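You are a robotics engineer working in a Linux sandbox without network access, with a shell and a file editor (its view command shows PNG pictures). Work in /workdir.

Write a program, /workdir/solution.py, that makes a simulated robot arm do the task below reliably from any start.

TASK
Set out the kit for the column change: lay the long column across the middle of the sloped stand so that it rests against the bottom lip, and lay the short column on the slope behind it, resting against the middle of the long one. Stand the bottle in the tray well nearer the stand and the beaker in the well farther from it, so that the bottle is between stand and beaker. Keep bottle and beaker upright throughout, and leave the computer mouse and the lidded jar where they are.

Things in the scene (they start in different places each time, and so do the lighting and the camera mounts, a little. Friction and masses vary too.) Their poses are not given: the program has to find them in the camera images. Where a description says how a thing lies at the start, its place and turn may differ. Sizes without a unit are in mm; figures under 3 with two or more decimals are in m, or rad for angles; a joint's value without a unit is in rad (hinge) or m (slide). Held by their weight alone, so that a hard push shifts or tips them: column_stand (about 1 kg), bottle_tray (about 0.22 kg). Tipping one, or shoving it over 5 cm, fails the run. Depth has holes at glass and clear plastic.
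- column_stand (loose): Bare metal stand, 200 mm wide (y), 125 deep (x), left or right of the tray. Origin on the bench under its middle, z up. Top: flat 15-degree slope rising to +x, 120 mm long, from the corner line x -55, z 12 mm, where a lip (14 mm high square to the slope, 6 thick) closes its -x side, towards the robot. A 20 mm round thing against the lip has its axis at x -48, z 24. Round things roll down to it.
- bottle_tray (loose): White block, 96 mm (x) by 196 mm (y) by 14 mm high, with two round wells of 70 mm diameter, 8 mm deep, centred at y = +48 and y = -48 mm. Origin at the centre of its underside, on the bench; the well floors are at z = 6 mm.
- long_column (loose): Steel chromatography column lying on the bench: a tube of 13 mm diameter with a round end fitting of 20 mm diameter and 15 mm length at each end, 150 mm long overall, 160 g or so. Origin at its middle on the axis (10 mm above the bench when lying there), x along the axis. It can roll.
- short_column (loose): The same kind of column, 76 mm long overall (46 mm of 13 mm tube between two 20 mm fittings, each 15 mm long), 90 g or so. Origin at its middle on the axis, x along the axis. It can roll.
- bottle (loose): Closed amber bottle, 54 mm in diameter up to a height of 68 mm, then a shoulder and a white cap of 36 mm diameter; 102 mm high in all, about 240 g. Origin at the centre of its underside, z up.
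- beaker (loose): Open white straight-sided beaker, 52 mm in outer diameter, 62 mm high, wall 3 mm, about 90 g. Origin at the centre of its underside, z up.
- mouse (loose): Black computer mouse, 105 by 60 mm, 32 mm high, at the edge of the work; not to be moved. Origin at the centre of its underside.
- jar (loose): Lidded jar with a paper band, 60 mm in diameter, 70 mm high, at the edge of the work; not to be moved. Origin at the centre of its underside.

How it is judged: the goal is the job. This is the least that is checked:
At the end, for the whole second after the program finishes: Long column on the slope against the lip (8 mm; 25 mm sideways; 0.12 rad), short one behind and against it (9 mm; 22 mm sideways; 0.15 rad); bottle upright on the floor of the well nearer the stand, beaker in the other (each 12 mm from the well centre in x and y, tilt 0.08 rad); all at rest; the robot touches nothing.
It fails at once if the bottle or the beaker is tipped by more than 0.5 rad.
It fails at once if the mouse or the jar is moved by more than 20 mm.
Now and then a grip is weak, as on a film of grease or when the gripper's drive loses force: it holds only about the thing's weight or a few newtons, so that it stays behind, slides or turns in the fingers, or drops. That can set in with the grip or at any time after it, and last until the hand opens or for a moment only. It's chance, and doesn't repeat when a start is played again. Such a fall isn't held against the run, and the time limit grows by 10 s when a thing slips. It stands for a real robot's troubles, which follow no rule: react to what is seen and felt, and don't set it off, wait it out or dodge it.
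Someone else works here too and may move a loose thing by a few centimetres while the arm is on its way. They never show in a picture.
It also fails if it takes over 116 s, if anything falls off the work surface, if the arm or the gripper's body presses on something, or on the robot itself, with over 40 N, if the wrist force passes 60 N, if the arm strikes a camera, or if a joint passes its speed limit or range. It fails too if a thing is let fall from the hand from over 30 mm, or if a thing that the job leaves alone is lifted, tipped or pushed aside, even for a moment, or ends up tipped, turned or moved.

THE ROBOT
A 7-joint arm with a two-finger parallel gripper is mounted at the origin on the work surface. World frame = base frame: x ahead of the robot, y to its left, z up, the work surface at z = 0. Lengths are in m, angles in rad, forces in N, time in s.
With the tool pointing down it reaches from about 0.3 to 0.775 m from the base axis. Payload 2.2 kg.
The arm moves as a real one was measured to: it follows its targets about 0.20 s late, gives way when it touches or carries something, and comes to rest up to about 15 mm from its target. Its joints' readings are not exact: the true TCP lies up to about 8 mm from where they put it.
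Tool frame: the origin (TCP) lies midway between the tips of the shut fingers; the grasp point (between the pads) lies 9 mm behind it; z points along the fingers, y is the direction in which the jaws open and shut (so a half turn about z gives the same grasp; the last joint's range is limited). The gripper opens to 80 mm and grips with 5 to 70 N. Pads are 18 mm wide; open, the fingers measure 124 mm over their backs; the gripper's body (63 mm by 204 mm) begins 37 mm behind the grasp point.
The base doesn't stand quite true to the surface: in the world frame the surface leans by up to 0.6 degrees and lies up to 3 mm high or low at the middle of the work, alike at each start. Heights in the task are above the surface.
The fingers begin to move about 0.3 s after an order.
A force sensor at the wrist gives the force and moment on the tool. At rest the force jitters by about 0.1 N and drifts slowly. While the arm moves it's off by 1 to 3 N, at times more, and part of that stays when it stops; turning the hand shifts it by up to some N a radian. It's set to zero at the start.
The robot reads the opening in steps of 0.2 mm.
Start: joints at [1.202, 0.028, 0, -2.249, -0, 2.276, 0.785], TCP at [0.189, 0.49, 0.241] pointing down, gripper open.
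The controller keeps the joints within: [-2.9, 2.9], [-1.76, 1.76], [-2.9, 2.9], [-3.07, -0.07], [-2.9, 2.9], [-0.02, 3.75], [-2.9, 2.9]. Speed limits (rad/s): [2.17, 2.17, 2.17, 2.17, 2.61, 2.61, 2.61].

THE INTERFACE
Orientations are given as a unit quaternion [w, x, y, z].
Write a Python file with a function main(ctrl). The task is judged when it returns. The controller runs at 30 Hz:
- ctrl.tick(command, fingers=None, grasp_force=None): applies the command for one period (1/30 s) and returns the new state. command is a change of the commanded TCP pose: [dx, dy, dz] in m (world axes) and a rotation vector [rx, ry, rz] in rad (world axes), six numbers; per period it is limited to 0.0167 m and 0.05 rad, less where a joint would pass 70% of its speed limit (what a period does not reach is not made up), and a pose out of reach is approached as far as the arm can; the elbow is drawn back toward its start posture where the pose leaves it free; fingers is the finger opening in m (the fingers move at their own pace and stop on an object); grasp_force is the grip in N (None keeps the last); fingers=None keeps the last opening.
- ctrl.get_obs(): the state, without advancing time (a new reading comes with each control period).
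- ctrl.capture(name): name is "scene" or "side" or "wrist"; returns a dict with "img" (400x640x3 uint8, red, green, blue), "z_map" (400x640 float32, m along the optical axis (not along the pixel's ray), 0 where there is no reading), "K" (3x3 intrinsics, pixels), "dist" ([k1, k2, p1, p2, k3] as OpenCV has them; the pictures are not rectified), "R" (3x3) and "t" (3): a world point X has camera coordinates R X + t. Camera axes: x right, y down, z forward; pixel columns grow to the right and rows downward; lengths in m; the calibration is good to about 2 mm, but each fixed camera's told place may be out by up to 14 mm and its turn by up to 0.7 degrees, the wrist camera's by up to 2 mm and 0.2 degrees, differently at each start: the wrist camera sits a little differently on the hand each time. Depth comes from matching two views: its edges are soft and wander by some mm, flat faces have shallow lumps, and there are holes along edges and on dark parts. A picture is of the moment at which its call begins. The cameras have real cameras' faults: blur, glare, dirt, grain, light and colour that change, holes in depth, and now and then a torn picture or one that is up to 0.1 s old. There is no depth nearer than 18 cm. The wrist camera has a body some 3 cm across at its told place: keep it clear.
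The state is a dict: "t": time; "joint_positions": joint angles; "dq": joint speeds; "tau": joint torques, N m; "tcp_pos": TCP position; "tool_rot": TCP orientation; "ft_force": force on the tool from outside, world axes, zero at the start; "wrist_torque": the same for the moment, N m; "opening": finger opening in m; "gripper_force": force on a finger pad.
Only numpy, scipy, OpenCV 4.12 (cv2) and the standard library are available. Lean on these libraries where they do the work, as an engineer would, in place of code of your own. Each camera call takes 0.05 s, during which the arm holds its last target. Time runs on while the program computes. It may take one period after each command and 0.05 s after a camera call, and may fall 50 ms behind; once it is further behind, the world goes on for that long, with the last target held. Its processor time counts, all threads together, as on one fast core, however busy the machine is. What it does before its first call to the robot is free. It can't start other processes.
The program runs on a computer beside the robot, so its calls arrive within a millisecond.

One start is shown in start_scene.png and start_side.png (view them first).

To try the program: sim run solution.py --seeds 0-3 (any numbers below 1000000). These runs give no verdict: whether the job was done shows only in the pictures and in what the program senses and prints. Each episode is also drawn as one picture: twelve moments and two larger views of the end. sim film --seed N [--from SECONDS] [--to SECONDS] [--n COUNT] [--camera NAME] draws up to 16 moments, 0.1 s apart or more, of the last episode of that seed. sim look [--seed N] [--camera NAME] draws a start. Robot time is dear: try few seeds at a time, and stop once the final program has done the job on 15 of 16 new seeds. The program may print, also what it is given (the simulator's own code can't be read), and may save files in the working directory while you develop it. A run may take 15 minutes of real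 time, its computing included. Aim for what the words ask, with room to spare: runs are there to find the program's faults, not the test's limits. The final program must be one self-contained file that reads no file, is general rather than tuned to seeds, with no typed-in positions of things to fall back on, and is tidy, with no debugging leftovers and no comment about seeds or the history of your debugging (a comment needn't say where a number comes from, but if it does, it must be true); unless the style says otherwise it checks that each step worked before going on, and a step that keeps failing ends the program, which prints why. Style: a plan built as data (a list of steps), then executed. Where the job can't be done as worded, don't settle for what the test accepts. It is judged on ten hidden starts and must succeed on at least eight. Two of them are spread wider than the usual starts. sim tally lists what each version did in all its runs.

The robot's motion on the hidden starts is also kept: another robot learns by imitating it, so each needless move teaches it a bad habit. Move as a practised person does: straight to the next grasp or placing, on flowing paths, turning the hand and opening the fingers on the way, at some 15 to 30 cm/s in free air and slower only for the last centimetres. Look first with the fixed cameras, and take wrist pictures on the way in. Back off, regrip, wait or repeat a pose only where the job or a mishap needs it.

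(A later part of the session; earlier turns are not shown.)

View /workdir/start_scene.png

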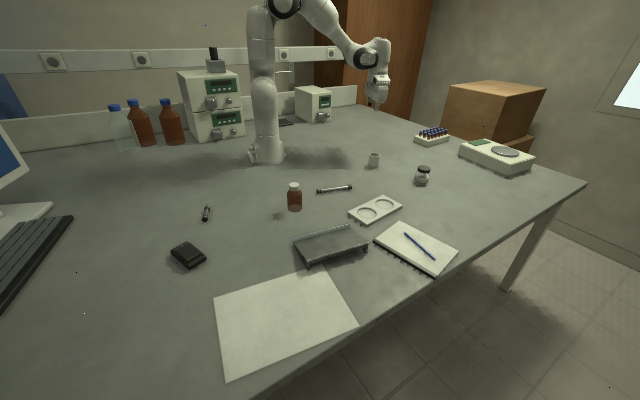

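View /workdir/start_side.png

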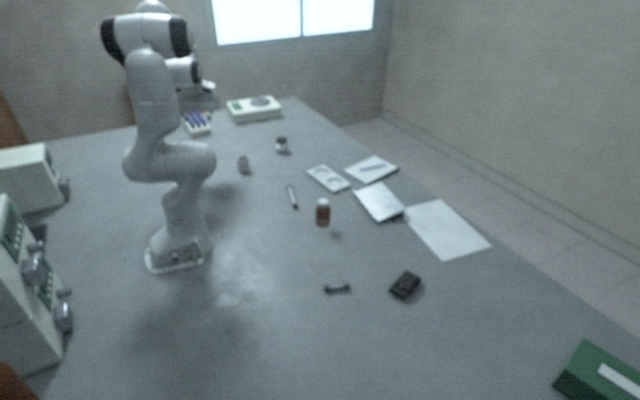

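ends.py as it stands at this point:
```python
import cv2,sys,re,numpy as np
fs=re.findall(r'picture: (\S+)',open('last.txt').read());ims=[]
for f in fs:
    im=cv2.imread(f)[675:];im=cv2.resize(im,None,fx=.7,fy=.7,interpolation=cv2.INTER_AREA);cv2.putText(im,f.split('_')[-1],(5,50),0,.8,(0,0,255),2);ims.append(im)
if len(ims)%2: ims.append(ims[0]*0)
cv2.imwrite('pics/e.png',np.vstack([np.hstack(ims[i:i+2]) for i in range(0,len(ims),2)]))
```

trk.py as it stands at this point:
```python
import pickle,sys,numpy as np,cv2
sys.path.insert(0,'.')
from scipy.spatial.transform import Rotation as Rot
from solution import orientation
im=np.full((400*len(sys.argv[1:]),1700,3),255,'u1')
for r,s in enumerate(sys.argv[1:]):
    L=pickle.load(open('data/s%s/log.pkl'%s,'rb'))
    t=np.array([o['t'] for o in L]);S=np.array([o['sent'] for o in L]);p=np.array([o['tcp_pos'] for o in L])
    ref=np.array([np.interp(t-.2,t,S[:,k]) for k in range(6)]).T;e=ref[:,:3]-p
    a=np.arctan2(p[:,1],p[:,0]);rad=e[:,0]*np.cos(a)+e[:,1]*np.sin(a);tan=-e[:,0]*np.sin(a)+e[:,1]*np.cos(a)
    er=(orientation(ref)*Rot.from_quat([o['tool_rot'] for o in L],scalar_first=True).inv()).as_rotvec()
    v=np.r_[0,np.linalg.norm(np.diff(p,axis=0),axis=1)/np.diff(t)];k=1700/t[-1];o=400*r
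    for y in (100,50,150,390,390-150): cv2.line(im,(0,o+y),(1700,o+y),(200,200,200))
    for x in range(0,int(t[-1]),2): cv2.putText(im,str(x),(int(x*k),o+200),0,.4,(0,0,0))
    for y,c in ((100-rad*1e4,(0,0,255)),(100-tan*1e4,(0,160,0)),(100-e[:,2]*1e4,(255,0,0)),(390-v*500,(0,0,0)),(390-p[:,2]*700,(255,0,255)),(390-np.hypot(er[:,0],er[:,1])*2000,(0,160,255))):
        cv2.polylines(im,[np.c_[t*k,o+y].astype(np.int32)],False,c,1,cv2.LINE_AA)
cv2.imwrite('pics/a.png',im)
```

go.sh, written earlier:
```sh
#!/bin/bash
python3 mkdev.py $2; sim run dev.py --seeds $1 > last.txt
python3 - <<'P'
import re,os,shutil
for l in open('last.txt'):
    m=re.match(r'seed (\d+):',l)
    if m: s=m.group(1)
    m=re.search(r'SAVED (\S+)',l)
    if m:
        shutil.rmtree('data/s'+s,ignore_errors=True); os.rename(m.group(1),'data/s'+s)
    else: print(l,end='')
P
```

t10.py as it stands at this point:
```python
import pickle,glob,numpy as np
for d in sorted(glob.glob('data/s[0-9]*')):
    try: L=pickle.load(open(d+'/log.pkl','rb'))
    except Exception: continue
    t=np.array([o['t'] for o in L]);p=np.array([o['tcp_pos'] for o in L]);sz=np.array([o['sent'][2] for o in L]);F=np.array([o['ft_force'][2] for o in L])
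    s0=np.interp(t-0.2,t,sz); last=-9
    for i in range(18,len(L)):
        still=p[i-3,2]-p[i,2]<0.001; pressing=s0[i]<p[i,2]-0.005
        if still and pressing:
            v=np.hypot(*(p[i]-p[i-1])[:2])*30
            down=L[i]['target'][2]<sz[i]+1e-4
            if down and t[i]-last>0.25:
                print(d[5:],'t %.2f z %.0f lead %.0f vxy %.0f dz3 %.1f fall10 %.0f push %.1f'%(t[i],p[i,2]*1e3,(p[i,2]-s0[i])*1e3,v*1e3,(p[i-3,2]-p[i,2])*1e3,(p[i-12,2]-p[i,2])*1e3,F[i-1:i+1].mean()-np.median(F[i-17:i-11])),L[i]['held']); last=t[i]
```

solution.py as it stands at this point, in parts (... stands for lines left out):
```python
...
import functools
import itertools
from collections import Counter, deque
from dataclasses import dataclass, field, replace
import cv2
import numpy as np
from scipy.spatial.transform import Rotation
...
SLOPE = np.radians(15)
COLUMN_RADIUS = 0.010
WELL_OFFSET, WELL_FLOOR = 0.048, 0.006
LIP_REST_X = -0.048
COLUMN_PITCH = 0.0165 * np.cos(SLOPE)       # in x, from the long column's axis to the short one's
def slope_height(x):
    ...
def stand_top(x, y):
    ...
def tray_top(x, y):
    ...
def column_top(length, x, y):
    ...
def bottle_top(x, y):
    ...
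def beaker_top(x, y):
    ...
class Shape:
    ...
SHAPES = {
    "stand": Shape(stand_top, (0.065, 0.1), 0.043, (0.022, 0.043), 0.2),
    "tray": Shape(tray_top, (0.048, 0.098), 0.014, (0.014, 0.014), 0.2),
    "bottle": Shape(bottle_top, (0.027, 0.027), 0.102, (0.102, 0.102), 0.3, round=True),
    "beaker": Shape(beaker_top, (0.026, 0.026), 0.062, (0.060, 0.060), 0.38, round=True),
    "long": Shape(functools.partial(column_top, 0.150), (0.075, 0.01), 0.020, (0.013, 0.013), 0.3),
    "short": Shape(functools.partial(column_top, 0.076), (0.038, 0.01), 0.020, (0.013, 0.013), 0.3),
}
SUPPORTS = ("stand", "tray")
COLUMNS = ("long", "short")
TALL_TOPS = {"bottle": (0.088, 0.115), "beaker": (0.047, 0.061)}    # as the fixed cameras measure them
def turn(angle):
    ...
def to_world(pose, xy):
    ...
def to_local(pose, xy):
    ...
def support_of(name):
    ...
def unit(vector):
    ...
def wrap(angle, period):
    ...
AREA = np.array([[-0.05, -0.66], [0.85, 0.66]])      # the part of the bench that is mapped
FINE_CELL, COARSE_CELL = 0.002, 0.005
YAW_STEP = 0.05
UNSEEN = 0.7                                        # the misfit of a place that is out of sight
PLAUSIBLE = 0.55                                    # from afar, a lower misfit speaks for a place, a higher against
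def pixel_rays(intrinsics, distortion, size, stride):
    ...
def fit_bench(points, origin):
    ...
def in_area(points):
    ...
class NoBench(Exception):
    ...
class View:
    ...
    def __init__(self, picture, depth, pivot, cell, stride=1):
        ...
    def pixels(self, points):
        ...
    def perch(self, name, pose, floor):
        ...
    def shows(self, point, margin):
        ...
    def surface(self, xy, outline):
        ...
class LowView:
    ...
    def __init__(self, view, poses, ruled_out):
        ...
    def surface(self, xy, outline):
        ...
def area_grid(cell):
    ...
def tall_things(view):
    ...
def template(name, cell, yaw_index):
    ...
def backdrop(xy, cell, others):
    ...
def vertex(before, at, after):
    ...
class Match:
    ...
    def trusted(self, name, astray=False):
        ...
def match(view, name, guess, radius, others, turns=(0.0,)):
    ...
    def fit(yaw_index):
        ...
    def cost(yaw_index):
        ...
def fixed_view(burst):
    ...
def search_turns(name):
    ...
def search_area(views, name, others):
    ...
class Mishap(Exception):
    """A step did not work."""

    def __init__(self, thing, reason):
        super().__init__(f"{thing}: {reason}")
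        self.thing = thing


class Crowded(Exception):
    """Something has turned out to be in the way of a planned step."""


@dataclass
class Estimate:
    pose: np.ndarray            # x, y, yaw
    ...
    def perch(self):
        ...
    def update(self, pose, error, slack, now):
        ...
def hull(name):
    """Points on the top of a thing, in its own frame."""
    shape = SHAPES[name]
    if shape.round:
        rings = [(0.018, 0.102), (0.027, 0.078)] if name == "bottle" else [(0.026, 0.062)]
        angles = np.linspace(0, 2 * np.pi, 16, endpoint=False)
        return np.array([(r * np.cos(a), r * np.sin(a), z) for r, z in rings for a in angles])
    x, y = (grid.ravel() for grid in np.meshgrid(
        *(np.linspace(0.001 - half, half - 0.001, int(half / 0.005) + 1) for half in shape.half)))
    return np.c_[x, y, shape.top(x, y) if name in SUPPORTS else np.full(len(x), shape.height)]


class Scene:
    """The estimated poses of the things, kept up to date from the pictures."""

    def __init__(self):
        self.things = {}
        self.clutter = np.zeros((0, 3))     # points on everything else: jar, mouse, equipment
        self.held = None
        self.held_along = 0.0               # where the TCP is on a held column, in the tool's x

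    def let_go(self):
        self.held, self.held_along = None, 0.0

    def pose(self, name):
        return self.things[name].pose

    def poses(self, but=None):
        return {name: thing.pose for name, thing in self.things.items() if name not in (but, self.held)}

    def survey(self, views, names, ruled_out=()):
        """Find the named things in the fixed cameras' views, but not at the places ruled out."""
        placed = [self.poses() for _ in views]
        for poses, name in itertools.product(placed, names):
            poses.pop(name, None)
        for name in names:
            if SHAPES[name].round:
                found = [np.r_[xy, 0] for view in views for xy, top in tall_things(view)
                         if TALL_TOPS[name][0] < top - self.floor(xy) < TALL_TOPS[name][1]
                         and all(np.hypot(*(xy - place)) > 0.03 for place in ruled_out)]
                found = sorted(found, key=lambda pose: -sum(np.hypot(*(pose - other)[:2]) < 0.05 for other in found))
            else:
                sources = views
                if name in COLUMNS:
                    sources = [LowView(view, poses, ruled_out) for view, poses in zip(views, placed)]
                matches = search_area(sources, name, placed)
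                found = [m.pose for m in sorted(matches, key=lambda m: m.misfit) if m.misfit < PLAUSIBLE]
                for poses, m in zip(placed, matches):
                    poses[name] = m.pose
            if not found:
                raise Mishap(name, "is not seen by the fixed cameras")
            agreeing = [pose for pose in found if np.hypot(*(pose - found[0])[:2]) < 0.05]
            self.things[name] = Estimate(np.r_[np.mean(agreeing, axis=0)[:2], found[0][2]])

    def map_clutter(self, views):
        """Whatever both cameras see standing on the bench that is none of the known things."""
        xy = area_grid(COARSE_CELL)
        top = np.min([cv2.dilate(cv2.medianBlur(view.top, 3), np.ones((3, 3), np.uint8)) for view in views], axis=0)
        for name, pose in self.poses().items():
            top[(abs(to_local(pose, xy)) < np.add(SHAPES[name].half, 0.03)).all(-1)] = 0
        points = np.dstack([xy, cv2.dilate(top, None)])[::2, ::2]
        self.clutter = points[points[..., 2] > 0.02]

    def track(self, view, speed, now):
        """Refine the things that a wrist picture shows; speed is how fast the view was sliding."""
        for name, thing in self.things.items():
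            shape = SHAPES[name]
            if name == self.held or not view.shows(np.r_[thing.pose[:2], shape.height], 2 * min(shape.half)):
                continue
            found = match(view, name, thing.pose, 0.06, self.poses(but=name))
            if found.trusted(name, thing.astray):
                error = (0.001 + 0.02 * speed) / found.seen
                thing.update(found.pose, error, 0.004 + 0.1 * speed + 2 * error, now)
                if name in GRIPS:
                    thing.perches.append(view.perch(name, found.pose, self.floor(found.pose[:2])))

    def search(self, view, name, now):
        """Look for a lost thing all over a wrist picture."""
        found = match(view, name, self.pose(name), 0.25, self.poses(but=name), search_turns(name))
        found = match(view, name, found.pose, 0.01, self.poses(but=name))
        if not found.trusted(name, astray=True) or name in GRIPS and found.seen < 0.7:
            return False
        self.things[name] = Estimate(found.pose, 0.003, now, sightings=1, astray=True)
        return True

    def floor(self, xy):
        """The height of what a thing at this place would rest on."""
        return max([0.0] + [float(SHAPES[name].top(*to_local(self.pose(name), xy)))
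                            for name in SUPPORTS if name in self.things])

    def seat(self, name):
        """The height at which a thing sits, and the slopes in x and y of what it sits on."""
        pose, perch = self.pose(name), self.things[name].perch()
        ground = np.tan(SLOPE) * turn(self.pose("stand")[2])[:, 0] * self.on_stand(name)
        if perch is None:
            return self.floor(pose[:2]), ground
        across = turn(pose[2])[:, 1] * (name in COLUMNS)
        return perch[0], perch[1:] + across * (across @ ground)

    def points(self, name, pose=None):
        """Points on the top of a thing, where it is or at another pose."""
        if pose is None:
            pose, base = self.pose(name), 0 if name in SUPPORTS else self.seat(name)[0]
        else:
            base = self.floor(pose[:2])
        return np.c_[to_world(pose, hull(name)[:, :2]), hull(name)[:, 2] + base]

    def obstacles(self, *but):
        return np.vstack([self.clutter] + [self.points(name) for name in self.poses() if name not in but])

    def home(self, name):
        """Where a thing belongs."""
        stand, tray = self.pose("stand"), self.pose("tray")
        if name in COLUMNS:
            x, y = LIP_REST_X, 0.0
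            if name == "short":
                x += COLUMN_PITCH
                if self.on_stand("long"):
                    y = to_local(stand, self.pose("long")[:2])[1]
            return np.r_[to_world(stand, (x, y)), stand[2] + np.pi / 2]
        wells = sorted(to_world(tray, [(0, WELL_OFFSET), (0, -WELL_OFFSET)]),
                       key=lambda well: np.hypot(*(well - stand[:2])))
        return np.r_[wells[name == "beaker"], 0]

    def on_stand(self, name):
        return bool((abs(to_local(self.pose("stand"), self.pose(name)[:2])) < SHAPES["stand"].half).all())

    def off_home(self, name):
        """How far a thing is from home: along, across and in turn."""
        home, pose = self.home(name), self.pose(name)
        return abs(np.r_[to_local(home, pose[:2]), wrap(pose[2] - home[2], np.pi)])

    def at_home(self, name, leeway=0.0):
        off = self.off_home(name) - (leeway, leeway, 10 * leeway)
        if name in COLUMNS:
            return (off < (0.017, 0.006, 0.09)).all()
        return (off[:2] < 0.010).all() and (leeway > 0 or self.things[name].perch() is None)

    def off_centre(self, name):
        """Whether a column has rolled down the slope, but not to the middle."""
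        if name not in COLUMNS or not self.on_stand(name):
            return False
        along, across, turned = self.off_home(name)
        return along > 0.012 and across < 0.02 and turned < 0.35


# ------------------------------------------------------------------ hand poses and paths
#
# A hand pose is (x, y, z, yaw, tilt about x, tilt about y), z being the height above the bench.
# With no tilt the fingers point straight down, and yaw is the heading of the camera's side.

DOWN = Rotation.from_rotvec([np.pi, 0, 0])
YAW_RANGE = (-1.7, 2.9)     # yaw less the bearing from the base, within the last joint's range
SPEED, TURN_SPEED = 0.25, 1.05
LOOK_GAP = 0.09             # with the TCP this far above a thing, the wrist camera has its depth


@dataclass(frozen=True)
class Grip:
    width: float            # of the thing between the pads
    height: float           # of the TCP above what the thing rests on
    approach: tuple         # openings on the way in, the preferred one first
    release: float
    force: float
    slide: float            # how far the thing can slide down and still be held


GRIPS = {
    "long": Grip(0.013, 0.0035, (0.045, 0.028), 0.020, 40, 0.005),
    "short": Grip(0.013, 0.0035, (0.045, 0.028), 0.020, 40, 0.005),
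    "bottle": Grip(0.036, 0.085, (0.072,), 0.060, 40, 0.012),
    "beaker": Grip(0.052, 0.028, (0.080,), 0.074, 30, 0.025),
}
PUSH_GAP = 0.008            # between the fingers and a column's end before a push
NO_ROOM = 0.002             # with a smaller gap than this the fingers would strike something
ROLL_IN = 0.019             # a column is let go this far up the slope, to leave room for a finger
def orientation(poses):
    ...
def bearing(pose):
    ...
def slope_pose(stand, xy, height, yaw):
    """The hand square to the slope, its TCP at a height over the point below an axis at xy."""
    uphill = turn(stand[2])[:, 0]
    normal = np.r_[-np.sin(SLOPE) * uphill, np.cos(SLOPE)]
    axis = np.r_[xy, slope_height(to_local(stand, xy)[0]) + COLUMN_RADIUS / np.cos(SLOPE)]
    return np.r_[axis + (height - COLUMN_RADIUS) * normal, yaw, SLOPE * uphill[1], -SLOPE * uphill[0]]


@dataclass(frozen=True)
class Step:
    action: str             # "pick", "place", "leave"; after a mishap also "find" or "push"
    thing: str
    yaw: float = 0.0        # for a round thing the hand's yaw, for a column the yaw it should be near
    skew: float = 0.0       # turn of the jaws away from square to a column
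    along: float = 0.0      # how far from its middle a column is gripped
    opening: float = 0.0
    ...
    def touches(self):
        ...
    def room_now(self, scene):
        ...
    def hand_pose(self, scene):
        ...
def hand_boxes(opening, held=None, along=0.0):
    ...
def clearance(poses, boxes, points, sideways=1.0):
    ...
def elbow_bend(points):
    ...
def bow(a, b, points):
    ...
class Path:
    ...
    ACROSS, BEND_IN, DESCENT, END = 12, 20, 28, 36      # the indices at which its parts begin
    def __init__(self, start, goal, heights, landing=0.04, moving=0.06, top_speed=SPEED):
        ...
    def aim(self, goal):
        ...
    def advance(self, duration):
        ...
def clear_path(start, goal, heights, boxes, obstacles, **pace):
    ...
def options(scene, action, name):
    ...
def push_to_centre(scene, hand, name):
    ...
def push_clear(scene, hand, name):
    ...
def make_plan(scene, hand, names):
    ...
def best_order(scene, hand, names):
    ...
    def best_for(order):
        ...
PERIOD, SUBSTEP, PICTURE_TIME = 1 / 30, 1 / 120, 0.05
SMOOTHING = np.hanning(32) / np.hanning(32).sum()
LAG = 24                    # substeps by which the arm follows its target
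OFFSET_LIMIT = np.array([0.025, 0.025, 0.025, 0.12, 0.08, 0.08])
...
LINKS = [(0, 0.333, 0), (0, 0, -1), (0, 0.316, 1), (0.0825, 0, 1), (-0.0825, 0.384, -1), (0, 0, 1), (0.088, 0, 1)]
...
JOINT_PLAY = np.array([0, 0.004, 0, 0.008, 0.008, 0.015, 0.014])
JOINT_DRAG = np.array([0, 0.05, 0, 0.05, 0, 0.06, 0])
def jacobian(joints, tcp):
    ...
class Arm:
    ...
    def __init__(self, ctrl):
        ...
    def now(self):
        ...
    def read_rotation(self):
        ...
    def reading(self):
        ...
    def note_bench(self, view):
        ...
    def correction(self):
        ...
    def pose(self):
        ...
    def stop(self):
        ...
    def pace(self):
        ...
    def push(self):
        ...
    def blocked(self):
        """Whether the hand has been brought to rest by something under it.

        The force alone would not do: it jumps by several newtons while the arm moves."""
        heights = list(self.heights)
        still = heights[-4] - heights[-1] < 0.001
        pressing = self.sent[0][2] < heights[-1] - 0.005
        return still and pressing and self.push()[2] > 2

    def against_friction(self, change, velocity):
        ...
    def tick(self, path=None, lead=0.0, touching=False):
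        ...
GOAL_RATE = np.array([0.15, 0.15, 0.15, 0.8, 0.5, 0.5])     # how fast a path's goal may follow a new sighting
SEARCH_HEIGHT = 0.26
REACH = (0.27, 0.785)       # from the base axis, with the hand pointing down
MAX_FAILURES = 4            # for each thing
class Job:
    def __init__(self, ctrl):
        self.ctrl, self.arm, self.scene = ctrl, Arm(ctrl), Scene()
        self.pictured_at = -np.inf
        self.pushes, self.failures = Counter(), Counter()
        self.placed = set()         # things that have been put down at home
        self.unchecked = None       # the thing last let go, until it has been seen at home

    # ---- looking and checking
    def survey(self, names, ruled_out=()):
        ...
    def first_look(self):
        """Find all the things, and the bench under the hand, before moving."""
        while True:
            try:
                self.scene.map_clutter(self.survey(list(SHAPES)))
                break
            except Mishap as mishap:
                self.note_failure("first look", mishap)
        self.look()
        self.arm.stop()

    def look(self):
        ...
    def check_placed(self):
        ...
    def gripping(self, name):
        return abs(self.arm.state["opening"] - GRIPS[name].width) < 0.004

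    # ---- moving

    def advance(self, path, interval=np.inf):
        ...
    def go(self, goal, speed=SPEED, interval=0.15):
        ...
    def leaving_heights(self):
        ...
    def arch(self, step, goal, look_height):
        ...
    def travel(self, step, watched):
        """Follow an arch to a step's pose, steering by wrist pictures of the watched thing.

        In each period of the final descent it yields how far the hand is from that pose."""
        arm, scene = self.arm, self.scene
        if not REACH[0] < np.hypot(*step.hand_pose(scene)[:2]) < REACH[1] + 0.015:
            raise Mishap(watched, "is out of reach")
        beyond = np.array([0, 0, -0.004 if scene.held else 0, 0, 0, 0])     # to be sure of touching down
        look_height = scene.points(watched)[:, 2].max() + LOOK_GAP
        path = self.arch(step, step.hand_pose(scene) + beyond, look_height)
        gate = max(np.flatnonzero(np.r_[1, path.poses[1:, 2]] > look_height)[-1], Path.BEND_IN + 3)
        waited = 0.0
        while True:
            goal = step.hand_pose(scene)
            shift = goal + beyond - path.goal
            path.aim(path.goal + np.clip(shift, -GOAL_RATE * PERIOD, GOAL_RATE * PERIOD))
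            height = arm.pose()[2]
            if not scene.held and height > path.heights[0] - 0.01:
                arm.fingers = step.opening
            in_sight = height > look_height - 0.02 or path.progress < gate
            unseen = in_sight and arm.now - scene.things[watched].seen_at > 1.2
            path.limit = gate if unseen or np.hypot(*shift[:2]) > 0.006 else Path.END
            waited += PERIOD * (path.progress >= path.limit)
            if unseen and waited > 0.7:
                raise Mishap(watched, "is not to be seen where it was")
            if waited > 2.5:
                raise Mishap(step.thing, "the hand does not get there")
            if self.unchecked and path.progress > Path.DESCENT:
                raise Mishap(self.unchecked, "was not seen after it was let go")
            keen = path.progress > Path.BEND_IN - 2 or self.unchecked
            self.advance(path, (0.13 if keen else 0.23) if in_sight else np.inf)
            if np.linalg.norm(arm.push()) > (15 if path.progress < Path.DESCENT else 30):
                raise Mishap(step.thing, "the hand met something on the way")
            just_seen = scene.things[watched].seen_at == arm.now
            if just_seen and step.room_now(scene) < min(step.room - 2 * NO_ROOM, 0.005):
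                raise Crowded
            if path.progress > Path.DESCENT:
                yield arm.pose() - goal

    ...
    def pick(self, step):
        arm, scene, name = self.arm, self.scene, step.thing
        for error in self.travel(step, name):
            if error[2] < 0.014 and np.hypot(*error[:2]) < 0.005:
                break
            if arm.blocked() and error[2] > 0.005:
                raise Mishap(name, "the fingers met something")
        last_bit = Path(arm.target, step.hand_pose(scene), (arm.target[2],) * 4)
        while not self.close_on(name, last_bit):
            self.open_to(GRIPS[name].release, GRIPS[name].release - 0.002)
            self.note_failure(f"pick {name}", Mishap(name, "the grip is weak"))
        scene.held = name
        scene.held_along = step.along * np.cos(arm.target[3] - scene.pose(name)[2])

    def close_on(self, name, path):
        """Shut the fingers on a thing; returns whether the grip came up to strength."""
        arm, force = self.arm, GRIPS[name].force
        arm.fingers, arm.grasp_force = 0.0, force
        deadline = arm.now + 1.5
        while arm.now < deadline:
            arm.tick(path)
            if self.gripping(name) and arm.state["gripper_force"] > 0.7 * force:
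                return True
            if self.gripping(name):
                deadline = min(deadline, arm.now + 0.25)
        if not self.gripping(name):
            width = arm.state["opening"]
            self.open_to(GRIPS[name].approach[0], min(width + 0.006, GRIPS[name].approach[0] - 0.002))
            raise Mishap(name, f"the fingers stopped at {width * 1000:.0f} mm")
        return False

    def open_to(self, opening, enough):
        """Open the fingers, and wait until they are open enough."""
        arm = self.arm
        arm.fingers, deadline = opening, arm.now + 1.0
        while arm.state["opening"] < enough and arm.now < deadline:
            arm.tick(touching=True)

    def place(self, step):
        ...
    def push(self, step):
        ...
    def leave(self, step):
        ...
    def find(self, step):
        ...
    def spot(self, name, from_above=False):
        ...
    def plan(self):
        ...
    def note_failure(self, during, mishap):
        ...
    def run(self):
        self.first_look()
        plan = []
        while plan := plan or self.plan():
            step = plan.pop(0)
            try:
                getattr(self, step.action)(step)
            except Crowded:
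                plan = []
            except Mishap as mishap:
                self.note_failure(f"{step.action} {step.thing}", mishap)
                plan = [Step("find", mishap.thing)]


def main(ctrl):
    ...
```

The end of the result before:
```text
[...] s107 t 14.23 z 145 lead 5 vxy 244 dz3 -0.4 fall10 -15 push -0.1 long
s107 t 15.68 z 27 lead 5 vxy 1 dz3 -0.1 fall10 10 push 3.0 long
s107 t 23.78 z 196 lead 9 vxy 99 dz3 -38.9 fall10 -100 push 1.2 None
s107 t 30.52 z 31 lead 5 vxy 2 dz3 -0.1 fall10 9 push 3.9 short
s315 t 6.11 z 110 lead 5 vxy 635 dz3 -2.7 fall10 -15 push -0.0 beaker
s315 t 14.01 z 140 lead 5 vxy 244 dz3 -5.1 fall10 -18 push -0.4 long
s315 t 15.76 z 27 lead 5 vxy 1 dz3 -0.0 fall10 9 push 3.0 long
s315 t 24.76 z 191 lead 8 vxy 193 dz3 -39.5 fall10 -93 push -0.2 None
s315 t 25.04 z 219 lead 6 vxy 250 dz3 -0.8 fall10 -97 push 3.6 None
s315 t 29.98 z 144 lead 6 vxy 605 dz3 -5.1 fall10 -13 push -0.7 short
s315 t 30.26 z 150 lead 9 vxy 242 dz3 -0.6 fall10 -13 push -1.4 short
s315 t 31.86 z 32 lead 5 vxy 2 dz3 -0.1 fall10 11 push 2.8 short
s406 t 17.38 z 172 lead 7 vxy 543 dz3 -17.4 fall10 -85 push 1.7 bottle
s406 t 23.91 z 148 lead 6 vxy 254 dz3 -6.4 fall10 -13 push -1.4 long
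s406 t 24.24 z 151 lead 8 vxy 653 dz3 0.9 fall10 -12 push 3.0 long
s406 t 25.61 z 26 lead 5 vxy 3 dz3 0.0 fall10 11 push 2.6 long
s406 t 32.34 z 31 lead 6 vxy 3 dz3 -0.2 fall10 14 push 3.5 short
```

```bash
cd /workdir && python3 - <<'P'
import pickle,glob,numpy as np
for d in sorted(glob.glob('data/s[0-9]*')):
    L=pickle.load(open(d+'/log.pkl','rb')); out=[];i=0
    while i<len(L):
        h=L[i]['held']
        if h and not L[i-1]['held']:
            j=i
            while j<len(L) and L[j]['held'] and L[j]['fingers']==0: j+=1
            g=np.array([o['gripper_force'] for o in L[i:j]]); dz=np.array([np.linalg.norm(o['tcp_pos']-L[i]['tcp_pos']) for o in L[i:j]])
            out.append('%s low %.0f all %.0f'%(h,g[dz<0.004].min(),g.min())); i=j
        i+=1
    print(d,out)
P
python3 - <<'P'
s=open('/workdir/solution.py').read()
def rep(a,b):
    global s
    assert s.count(a)==1,(s.count(a),a)
    s=s.replace(a,b)
rep("still = heights[-4] - heights[-1] < 0.001\n","still = heights[-4] - heights[-1] < 0.001 and self.speed < 0.03\n")
rep('''class Crowded(Exception):''','''class WeakGrip(Mishap):
    """The grip has given way while the thing is still where it was taken from."""


class Crowded(Exception):''')
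rep('''after a mishap also "find" or "push"''','''after a mishap also "regrip", "find" or "push"''')
rep('''        self.unchecked = None       # the thing last let go, until it has been seen at home
''','''        self.unchecked = None       # the thing last let go, until it has been seen at home
        self.gripped_at = None      # the hand's pose when it last shut on a thing
''')
rep('''- GRIPS[name].width) < 0.004
''','''- GRIPS[name].width) < 0.004

    def gripping_firmly(self, name):
        return self.gripping(name) and self.arm.state["gripper_force"] > 0.7 * GRIPS[name].force
''')
rep('''        while True:
            goal = step.hand_pose(scene)
''','''        while True:
            unlifted = scene.held and np.linalg.norm((arm.pose() - self.gripped_at)[:3]) < 0.004
            if unlifted and not self.gripping_firmly(scene.held):
                raise WeakGrip(scene.held, "the grip is weak")
            goal = step.hand_pose(scene)
''')
rep('''        last_bit = Path(arm.target, step.hand_pose(scene), (arm.target[2],) * 4)
        while not self.close_on(name, last_bit):
            self.open_to(GRIPS[name].release, GRIPS[name].release - 0.002)
            self.note_failure(f"pick {name}", Mishap(name, "the grip is weak"))
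''','''        self.close_on(name, Path(arm.target, step.hand_pose(scene), (arm.target[2],) * 4))
''')
a=s.index('    def close_on('); b=s.index('    def open_to(')
s=s[:a]+'''    def regrip(self, step):
        """Stay down with a weakly held thing, and grip it afresh."""
        release = GRIPS[step.thing].release
        self.arm.stop()
        self.go(self.gripped_at, speed=0.08, interval=np.inf)
        self.open_to(release, release - 0.002)
        self.close_on(step.thing)

    def close_on(self, name, path=None):
        """Shut the fingers on a thing, while the hand goes the last of a path."""
        arm, grip = self.arm, GRIPS[name]
        arm.fingers, arm.grasp_force = 0.0, grip.force
        deadline = arm.now + 1.5
        while arm.now < deadline and not self.gripping_firmly(name):
            arm.tick(path)
            if self.gripping(name):
                deadline = min(deadline, arm.now + 0.25)
        if not self.gripping(name):
            width = arm.state["opening"]
            self.open_to(grip.approach[0], min(width + 0.006, grip.approach[0] - 0.002))
            raise Mishap(name, f"the fingers stopped at {width * 1000:.0f} mm")
        self.gripped_at = arm.pose()

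'''+s[b:]
rep('''                plan = [Step("find", mishap.thing)]
''','''                if isinstance(mishap, WeakGrip):
                    plan = [Step("regrip", mishap.thing), step, *plan]
                else:
                    plan = [Step("find", mishap.thing)]
''')
open('/workdir/solution.py','w').write(s)
P
cat inj1.py; sed -n '/def pick/,/def place/p' solution.py
```

```text
data/s100 ['beaker low 30 all 30', 'bottle low 19 all 0', 'bottle low 40 all 40', 'long low 40 all 40', 'short low 3 all 3']
data/s101 ['bottle low 40 all 40', 'beaker low 30 all 30', 'long low 21 all 21', 'short low 40 all 40']
data/s102 ['long low 40 all 14', 'beaker low 30 all 30', 'bottle low 40 all 40', 'short low 40 all 40']
data/s103 ['long low 40 all 40', 'bottle low 40 all 40', 'beaker low 30 all 30', 'short low 40 all 40']
data/s104 ['bottle low 40 all 40', 'beaker low 17 all 17', 'long low 40 all 40', 'short low 19 all 19']
data/s105 ['beaker low 30 all 30', 'long low 40 all 40', 'bottle low 40 all 23', 'short low 40 all 40']
data/s106 ['beaker low 30 all 30', 'long low 40 all 40', 'bottle low 40 all 40', 'short low 40 all 40']
data/s107 ['beaker low 30 all 30', 'long low 40 all 40', 'bottle low 40 all 40', 'short low 40 all 40']
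data/s315 ['beaker low 30 all 30', 'long low 40 all 40', 'bottle low 40 all 40', 'short low 40 all 40']
data/s406 ['beaker low 30 all 30', 'bottle low 8 all 0', 'bottle low 40 all 40', 'long low 40 all 40', 'short low 40 all 40']
# drop each thing once, at a random moment of its first carry
_rng=np.random.default_rng(); _st={}
def HOOK(r,f,g):
    h=r.job.scene.held; t=r.job.arm.now
    if h and h not in _st: _st[h]=t+_rng.uniform(.3,2.4)
    for k,t0 in _st.items():
        if t0<=t<t0+.22 and h==k:
            if t-t0<.034: print('   INJECT',k,'%.2f'%t,r.job.arm.pose()[:3].round(3))
            return GRIPS[k].width+.02,g
    return f,g
    def pick(self, step):
        arm, scene, name = self.arm, self.scene, step.thing
        for error in self.travel(step, name):
            if error[2] < 0.014 and np.hypot(*error[:2]) < 0.005:
                break
            if arm.blocked() and error[2] > 0.005:
                raise Mishap(name, "the fingers met something")
        self.close_on(name, Path(arm.target, step.hand_pose(scene), (arm.target[2],) * 4))
        scene.held = name
        scene.held_along = step.along * np.cos(arm.target[3] - scene.pose(name)[2])

    def regrip(self, step):
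        """Stay down with a weakly held thing, and grip it afresh."""
        release = GRIPS[step.thing].release
        self.arm.stop()
        self.go(self.gripped_at, speed=0.08, interval=np.inf)
        self.open_to(release, release - 0.002)
        self.close_on(step.thing)

    def close_on(self, name, path=None):
        """Shut the fingers on a thing, while the hand goes the last of a path."""
        arm, grip = self.arm, GRIPS[name]
        arm.fingers, arm.grasp_force = 0.0, grip.force
        deadline = arm.now + 1.5
        while arm.now < deadline and not self.gripping_firmly(name):
            arm.tick(path)
            if self.gripping(name):
                deadline = min(deadline, arm.now + 0.25)
        if not self.gripping(name):
            width = arm.state["opening"]
            self.open_to(grip.approach[0], min(width + 0.006, grip.approach[0] - 0.002))
            raise Mishap(name, f"the fingers stopped at {width * 1000:.0f} mm")
        self.gripped_at = arm.pose()

    def open_to(self, opening, enough):
        """Open the fingers, and wait until they are open enough."""
        arm = self.arm
        arm.fingers, deadline = opening, arm.now + 1.0
        while arm.state["opening"] < enough and arm.now < deadline:
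            arm.tick(touching=True)

    def place(self, step):
```

```bash
cd /workdir && python3 - <<'P'
import pickle,glob,numpy as np
for d in sorted(glob.glob('data/s[0-9]*')):
    L=pickle.load(open(d+'/log.pkl','rb')); i=0
    while i<len(L):
        h=L[i]['held']
        if h and not L[i-1]['held']:
            j=i
            while j<len(L) and L[j]['held'] and L[j]['fingers']==0: j+=1
            g=np.array([o['gripper_force'] for o in L[i:j]]); dz=np.array([np.linalg.norm(o['tcp_pos']-L[i]['tcp_pos']) for o in L[i:j]])
            k=np.flatnonzero(g<0.9*g.max())
            if len(k):
                a=max(k[0]-2,0);b=min(k[-1]+3,a+26)
                print(d,h,'onset %.2f s after grip, n=%d'%(L[i+k[0]]['t']-L[i]['t'],len(k)));print('   g ',g[a:b].round().astype(int).tolist());print('   dz',(dz[a:b]*1e3).round().astype(int).tolist());print('   w ',[round(o['opening']*1e3,1) for o in L[i+a:i+b]])
            i=j
        i+=1
P
```

```text
data/s100 bottle onset 0.17 s after grip, n=11
   g  [40, 40, 24, 20, 19, 19, 19, 19, 19, 19, 19, 19, 0]
   dz [0, 0, 0, 0, 0, 0, 0, 1, 2, 4, 11, 16, 22]
   w  [35.2, 35.2, 35.4, 35.6, 35.6, 35.6, 35.6, 35.6, 35.6, 35.4, 35.2, 34.8, 30.3, 23.6, 16.8]
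data/s100 short onset 0.13 s after grip, n=7
   g  [40, 40, 30, 9, 4, 3, 3, 3, 3, 40, 40]
   dz [0, 0, 0, 0, 0, 0, 0, 1, 1, 2, 3]
   w  [12.1, 12.1, 12.1, 12.7, 12.9, 12.9, 12.9, 12.9, 12.9, 12.1, 12.1]
data/s101 long onset 0.17 s after grip, n=71
   g  [40, 40, 25, 22, 21, 21, 21, 21, 21, 21, 21, 21, 21, 21, 21, 21, 21, 21, 21, 21, 21, 21, 21, 21, 21, 21]
   dz [0, 0, 0, 0, 0, 0, 0, 1, 1, 3, 6, 9, 13, 19, 25, 32, 40, 49, 58, 67, 75, 84, 92, 100, 118, 125]
   w  [12.1, 12.1, 12.3, 12.3, 12.3, 12.3, 12.3, 12.3, 12.3, 12.3, 12.3, 12.3, 12.3, 12.3, 12.3, 12.3, 12.3, 12.3, 12.3, 12.3, 12.3, 12.3, 12.3, 12.3, 12.3, 12.3]
data/s102 long onset 1.47 s after grip, n=2
   g  [40, 40, 15, 14, 40, 40]
   dz [182, 184, 185, 185, 183, 181]
   w  [12.1, 12.1, 12.5, 12.5, 12.1, 12.1]
data/s104 beaker onset 0.17 s after grip, n=70
   g  [30, 30, 21, 18, 17, 17, 17, 17, 17, 17, 17, 17, 17, 17, 17, 17, 17, 17, 17, 17, 17, 17, 17, 17, 17, 17]
   dz [0, 0, 0, 0, 0, 0, 0, 1, 2, 3, 5, 8, 12, 17, 23, 29, 36, 44, 52, 60, 68, 76, 97, 106, 114, 122]
   w  [52.1, 52.1, 52.3, 52.3, 52.3, 52.3, 52.3, 52.3, 52.3, 52.3, 52.3, 52.3, 52.3, 52.3, 52.3, 52.3, 52.3, 52.3, 52.3, 52.3, 52.3, 52.3, 52.3, 52.3, 52.3, 52.3]
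data/s104 short onset 0.13 s after grip, n=56
   g  [40, 40, 32, 21, 19, 19, 19, 19, 19, 19, 19, 19, 19, 19, 19, 19, 19, 19, 19, 19, 19, 19, 19, 19, 19, 19]
   dz [0, 0, 0, 0, 0, 0, 0, 0, 1, 2, 3, 5, 8, 12, 17, 23, 30, 38, 47, 56, 66, 75, 85, 95, 119, 126]
   w  [12.1, 12.1, 12.1, 12.3, 12.5, 12.5, 12.5, 12.5, 12.5, 12.5, 12.5, 12.5, 12.5, 12.5, 12.5, 12.5, 12.5, 12.5, 12.5, 12.5, 12.5, 12.5, 12.5, 12.5, 12.5, 12.5]
data/s105 bottle onset 1.18 s after grip, n=3
   g  [40, 40, 28, 24, 23, 40, 40]
   dz [148, 156, 163, 171, 179, 186, 207]
   w  [35.2, 35.2, 35.4, 35.4, 35.4, 35.0, 35.0]
data/s406 bottle onset 0.17 s after grip, n=11
   g  [40, 40, 14, 9, 9, 8, 8, 8, 8, 8, 8, 8, 0]
   dz [0, 0, 0, 0, 0, 0, 1, 1, 2, 4, 12, 17, 23]
   w  [35.2, 35.2, 35.6, 35.6, 35.8, 35.8, 35.8, 35.8, 35.8, 35.8, 35.6, 35.2, 30.7, 24.0, 7.5]
```

```bash
cd /workdir && python3 - <<'P'
s=open('/workdir/solution.py').read()
def rep(a,b):
    global s
    assert s.count(a)==1,(s.count(a),a)
    s=s.replace(a,b)
rep('''    force: float
''','''    force: float
    least_force: float      # with less than this on a pad, the thing is not safe to lift
''')
rep('"long": Grip(0.013, 0.0035, (0.045, 0.028), 0.020, 40, 0.005)','"long": Grip(0.013, 0.0035, (0.045, 0.028), 0.020, 40, 16, 0.005)')
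rep('"short": Grip(0.013, 0.0035, (0.045, 0.028), 0.020, 40, 0.005)','"short": Grip(0.013, 0.0035, (0.045, 0.028), 0.020, 40, 10, 0.005)')
rep('0.060, 40, 0.012)','0.060, 40, 28, 0.012)')
rep('0.074, 30, 0.025)','0.074, 30, 12, 0.025)')
rep('> 0.7 * GRIPS[name].force','> GRIPS[name].least_force')
open('/workdir/solution.py','w').write(s)
P
cat > inj4.py <<'P'
# a weak drive shortly after each thing's first grip, until the hand opens
_st={}; _over=set(); _delay=dict(long=.1,short=.25,bottle=.13,beaker=.3)
def HOOK(r,f,g):
    h=r.job.scene.held; t=r.job.arm.now
    if h and h not in _st: _st[h]=t+_delay[h]
    if h and f and f>0: _over.add(h)
    if h and h not in _over and t>=_st[h]: return f,5
    return f,g
P
./go.sh 406 inj4.py; python3 ends.py; python3 trk.py 406
```

```text
seed 406: ran (36.93 s, 0.49 s of it while the program computed)
  peaks (forces smoothed over 0.04 s; joint_speed as a share of its limit): {'wrist_N': 7.43, 'joint_speed': 0.38}
  printed:
    At 5.4 s, in 'place beaker': beaker: the grip is weak
    At 14.3 s, in 'place bottle': bottle: the grip is weak
    At 21.2 s, in 'place long': long: the grip is weak
    At 29.9 s, in 'place short': short: the grip is weak
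    Done: all four things were seen in their places.
seed 406 drawn, picture: /workdir/pics/film_87_406.png
1 run
```

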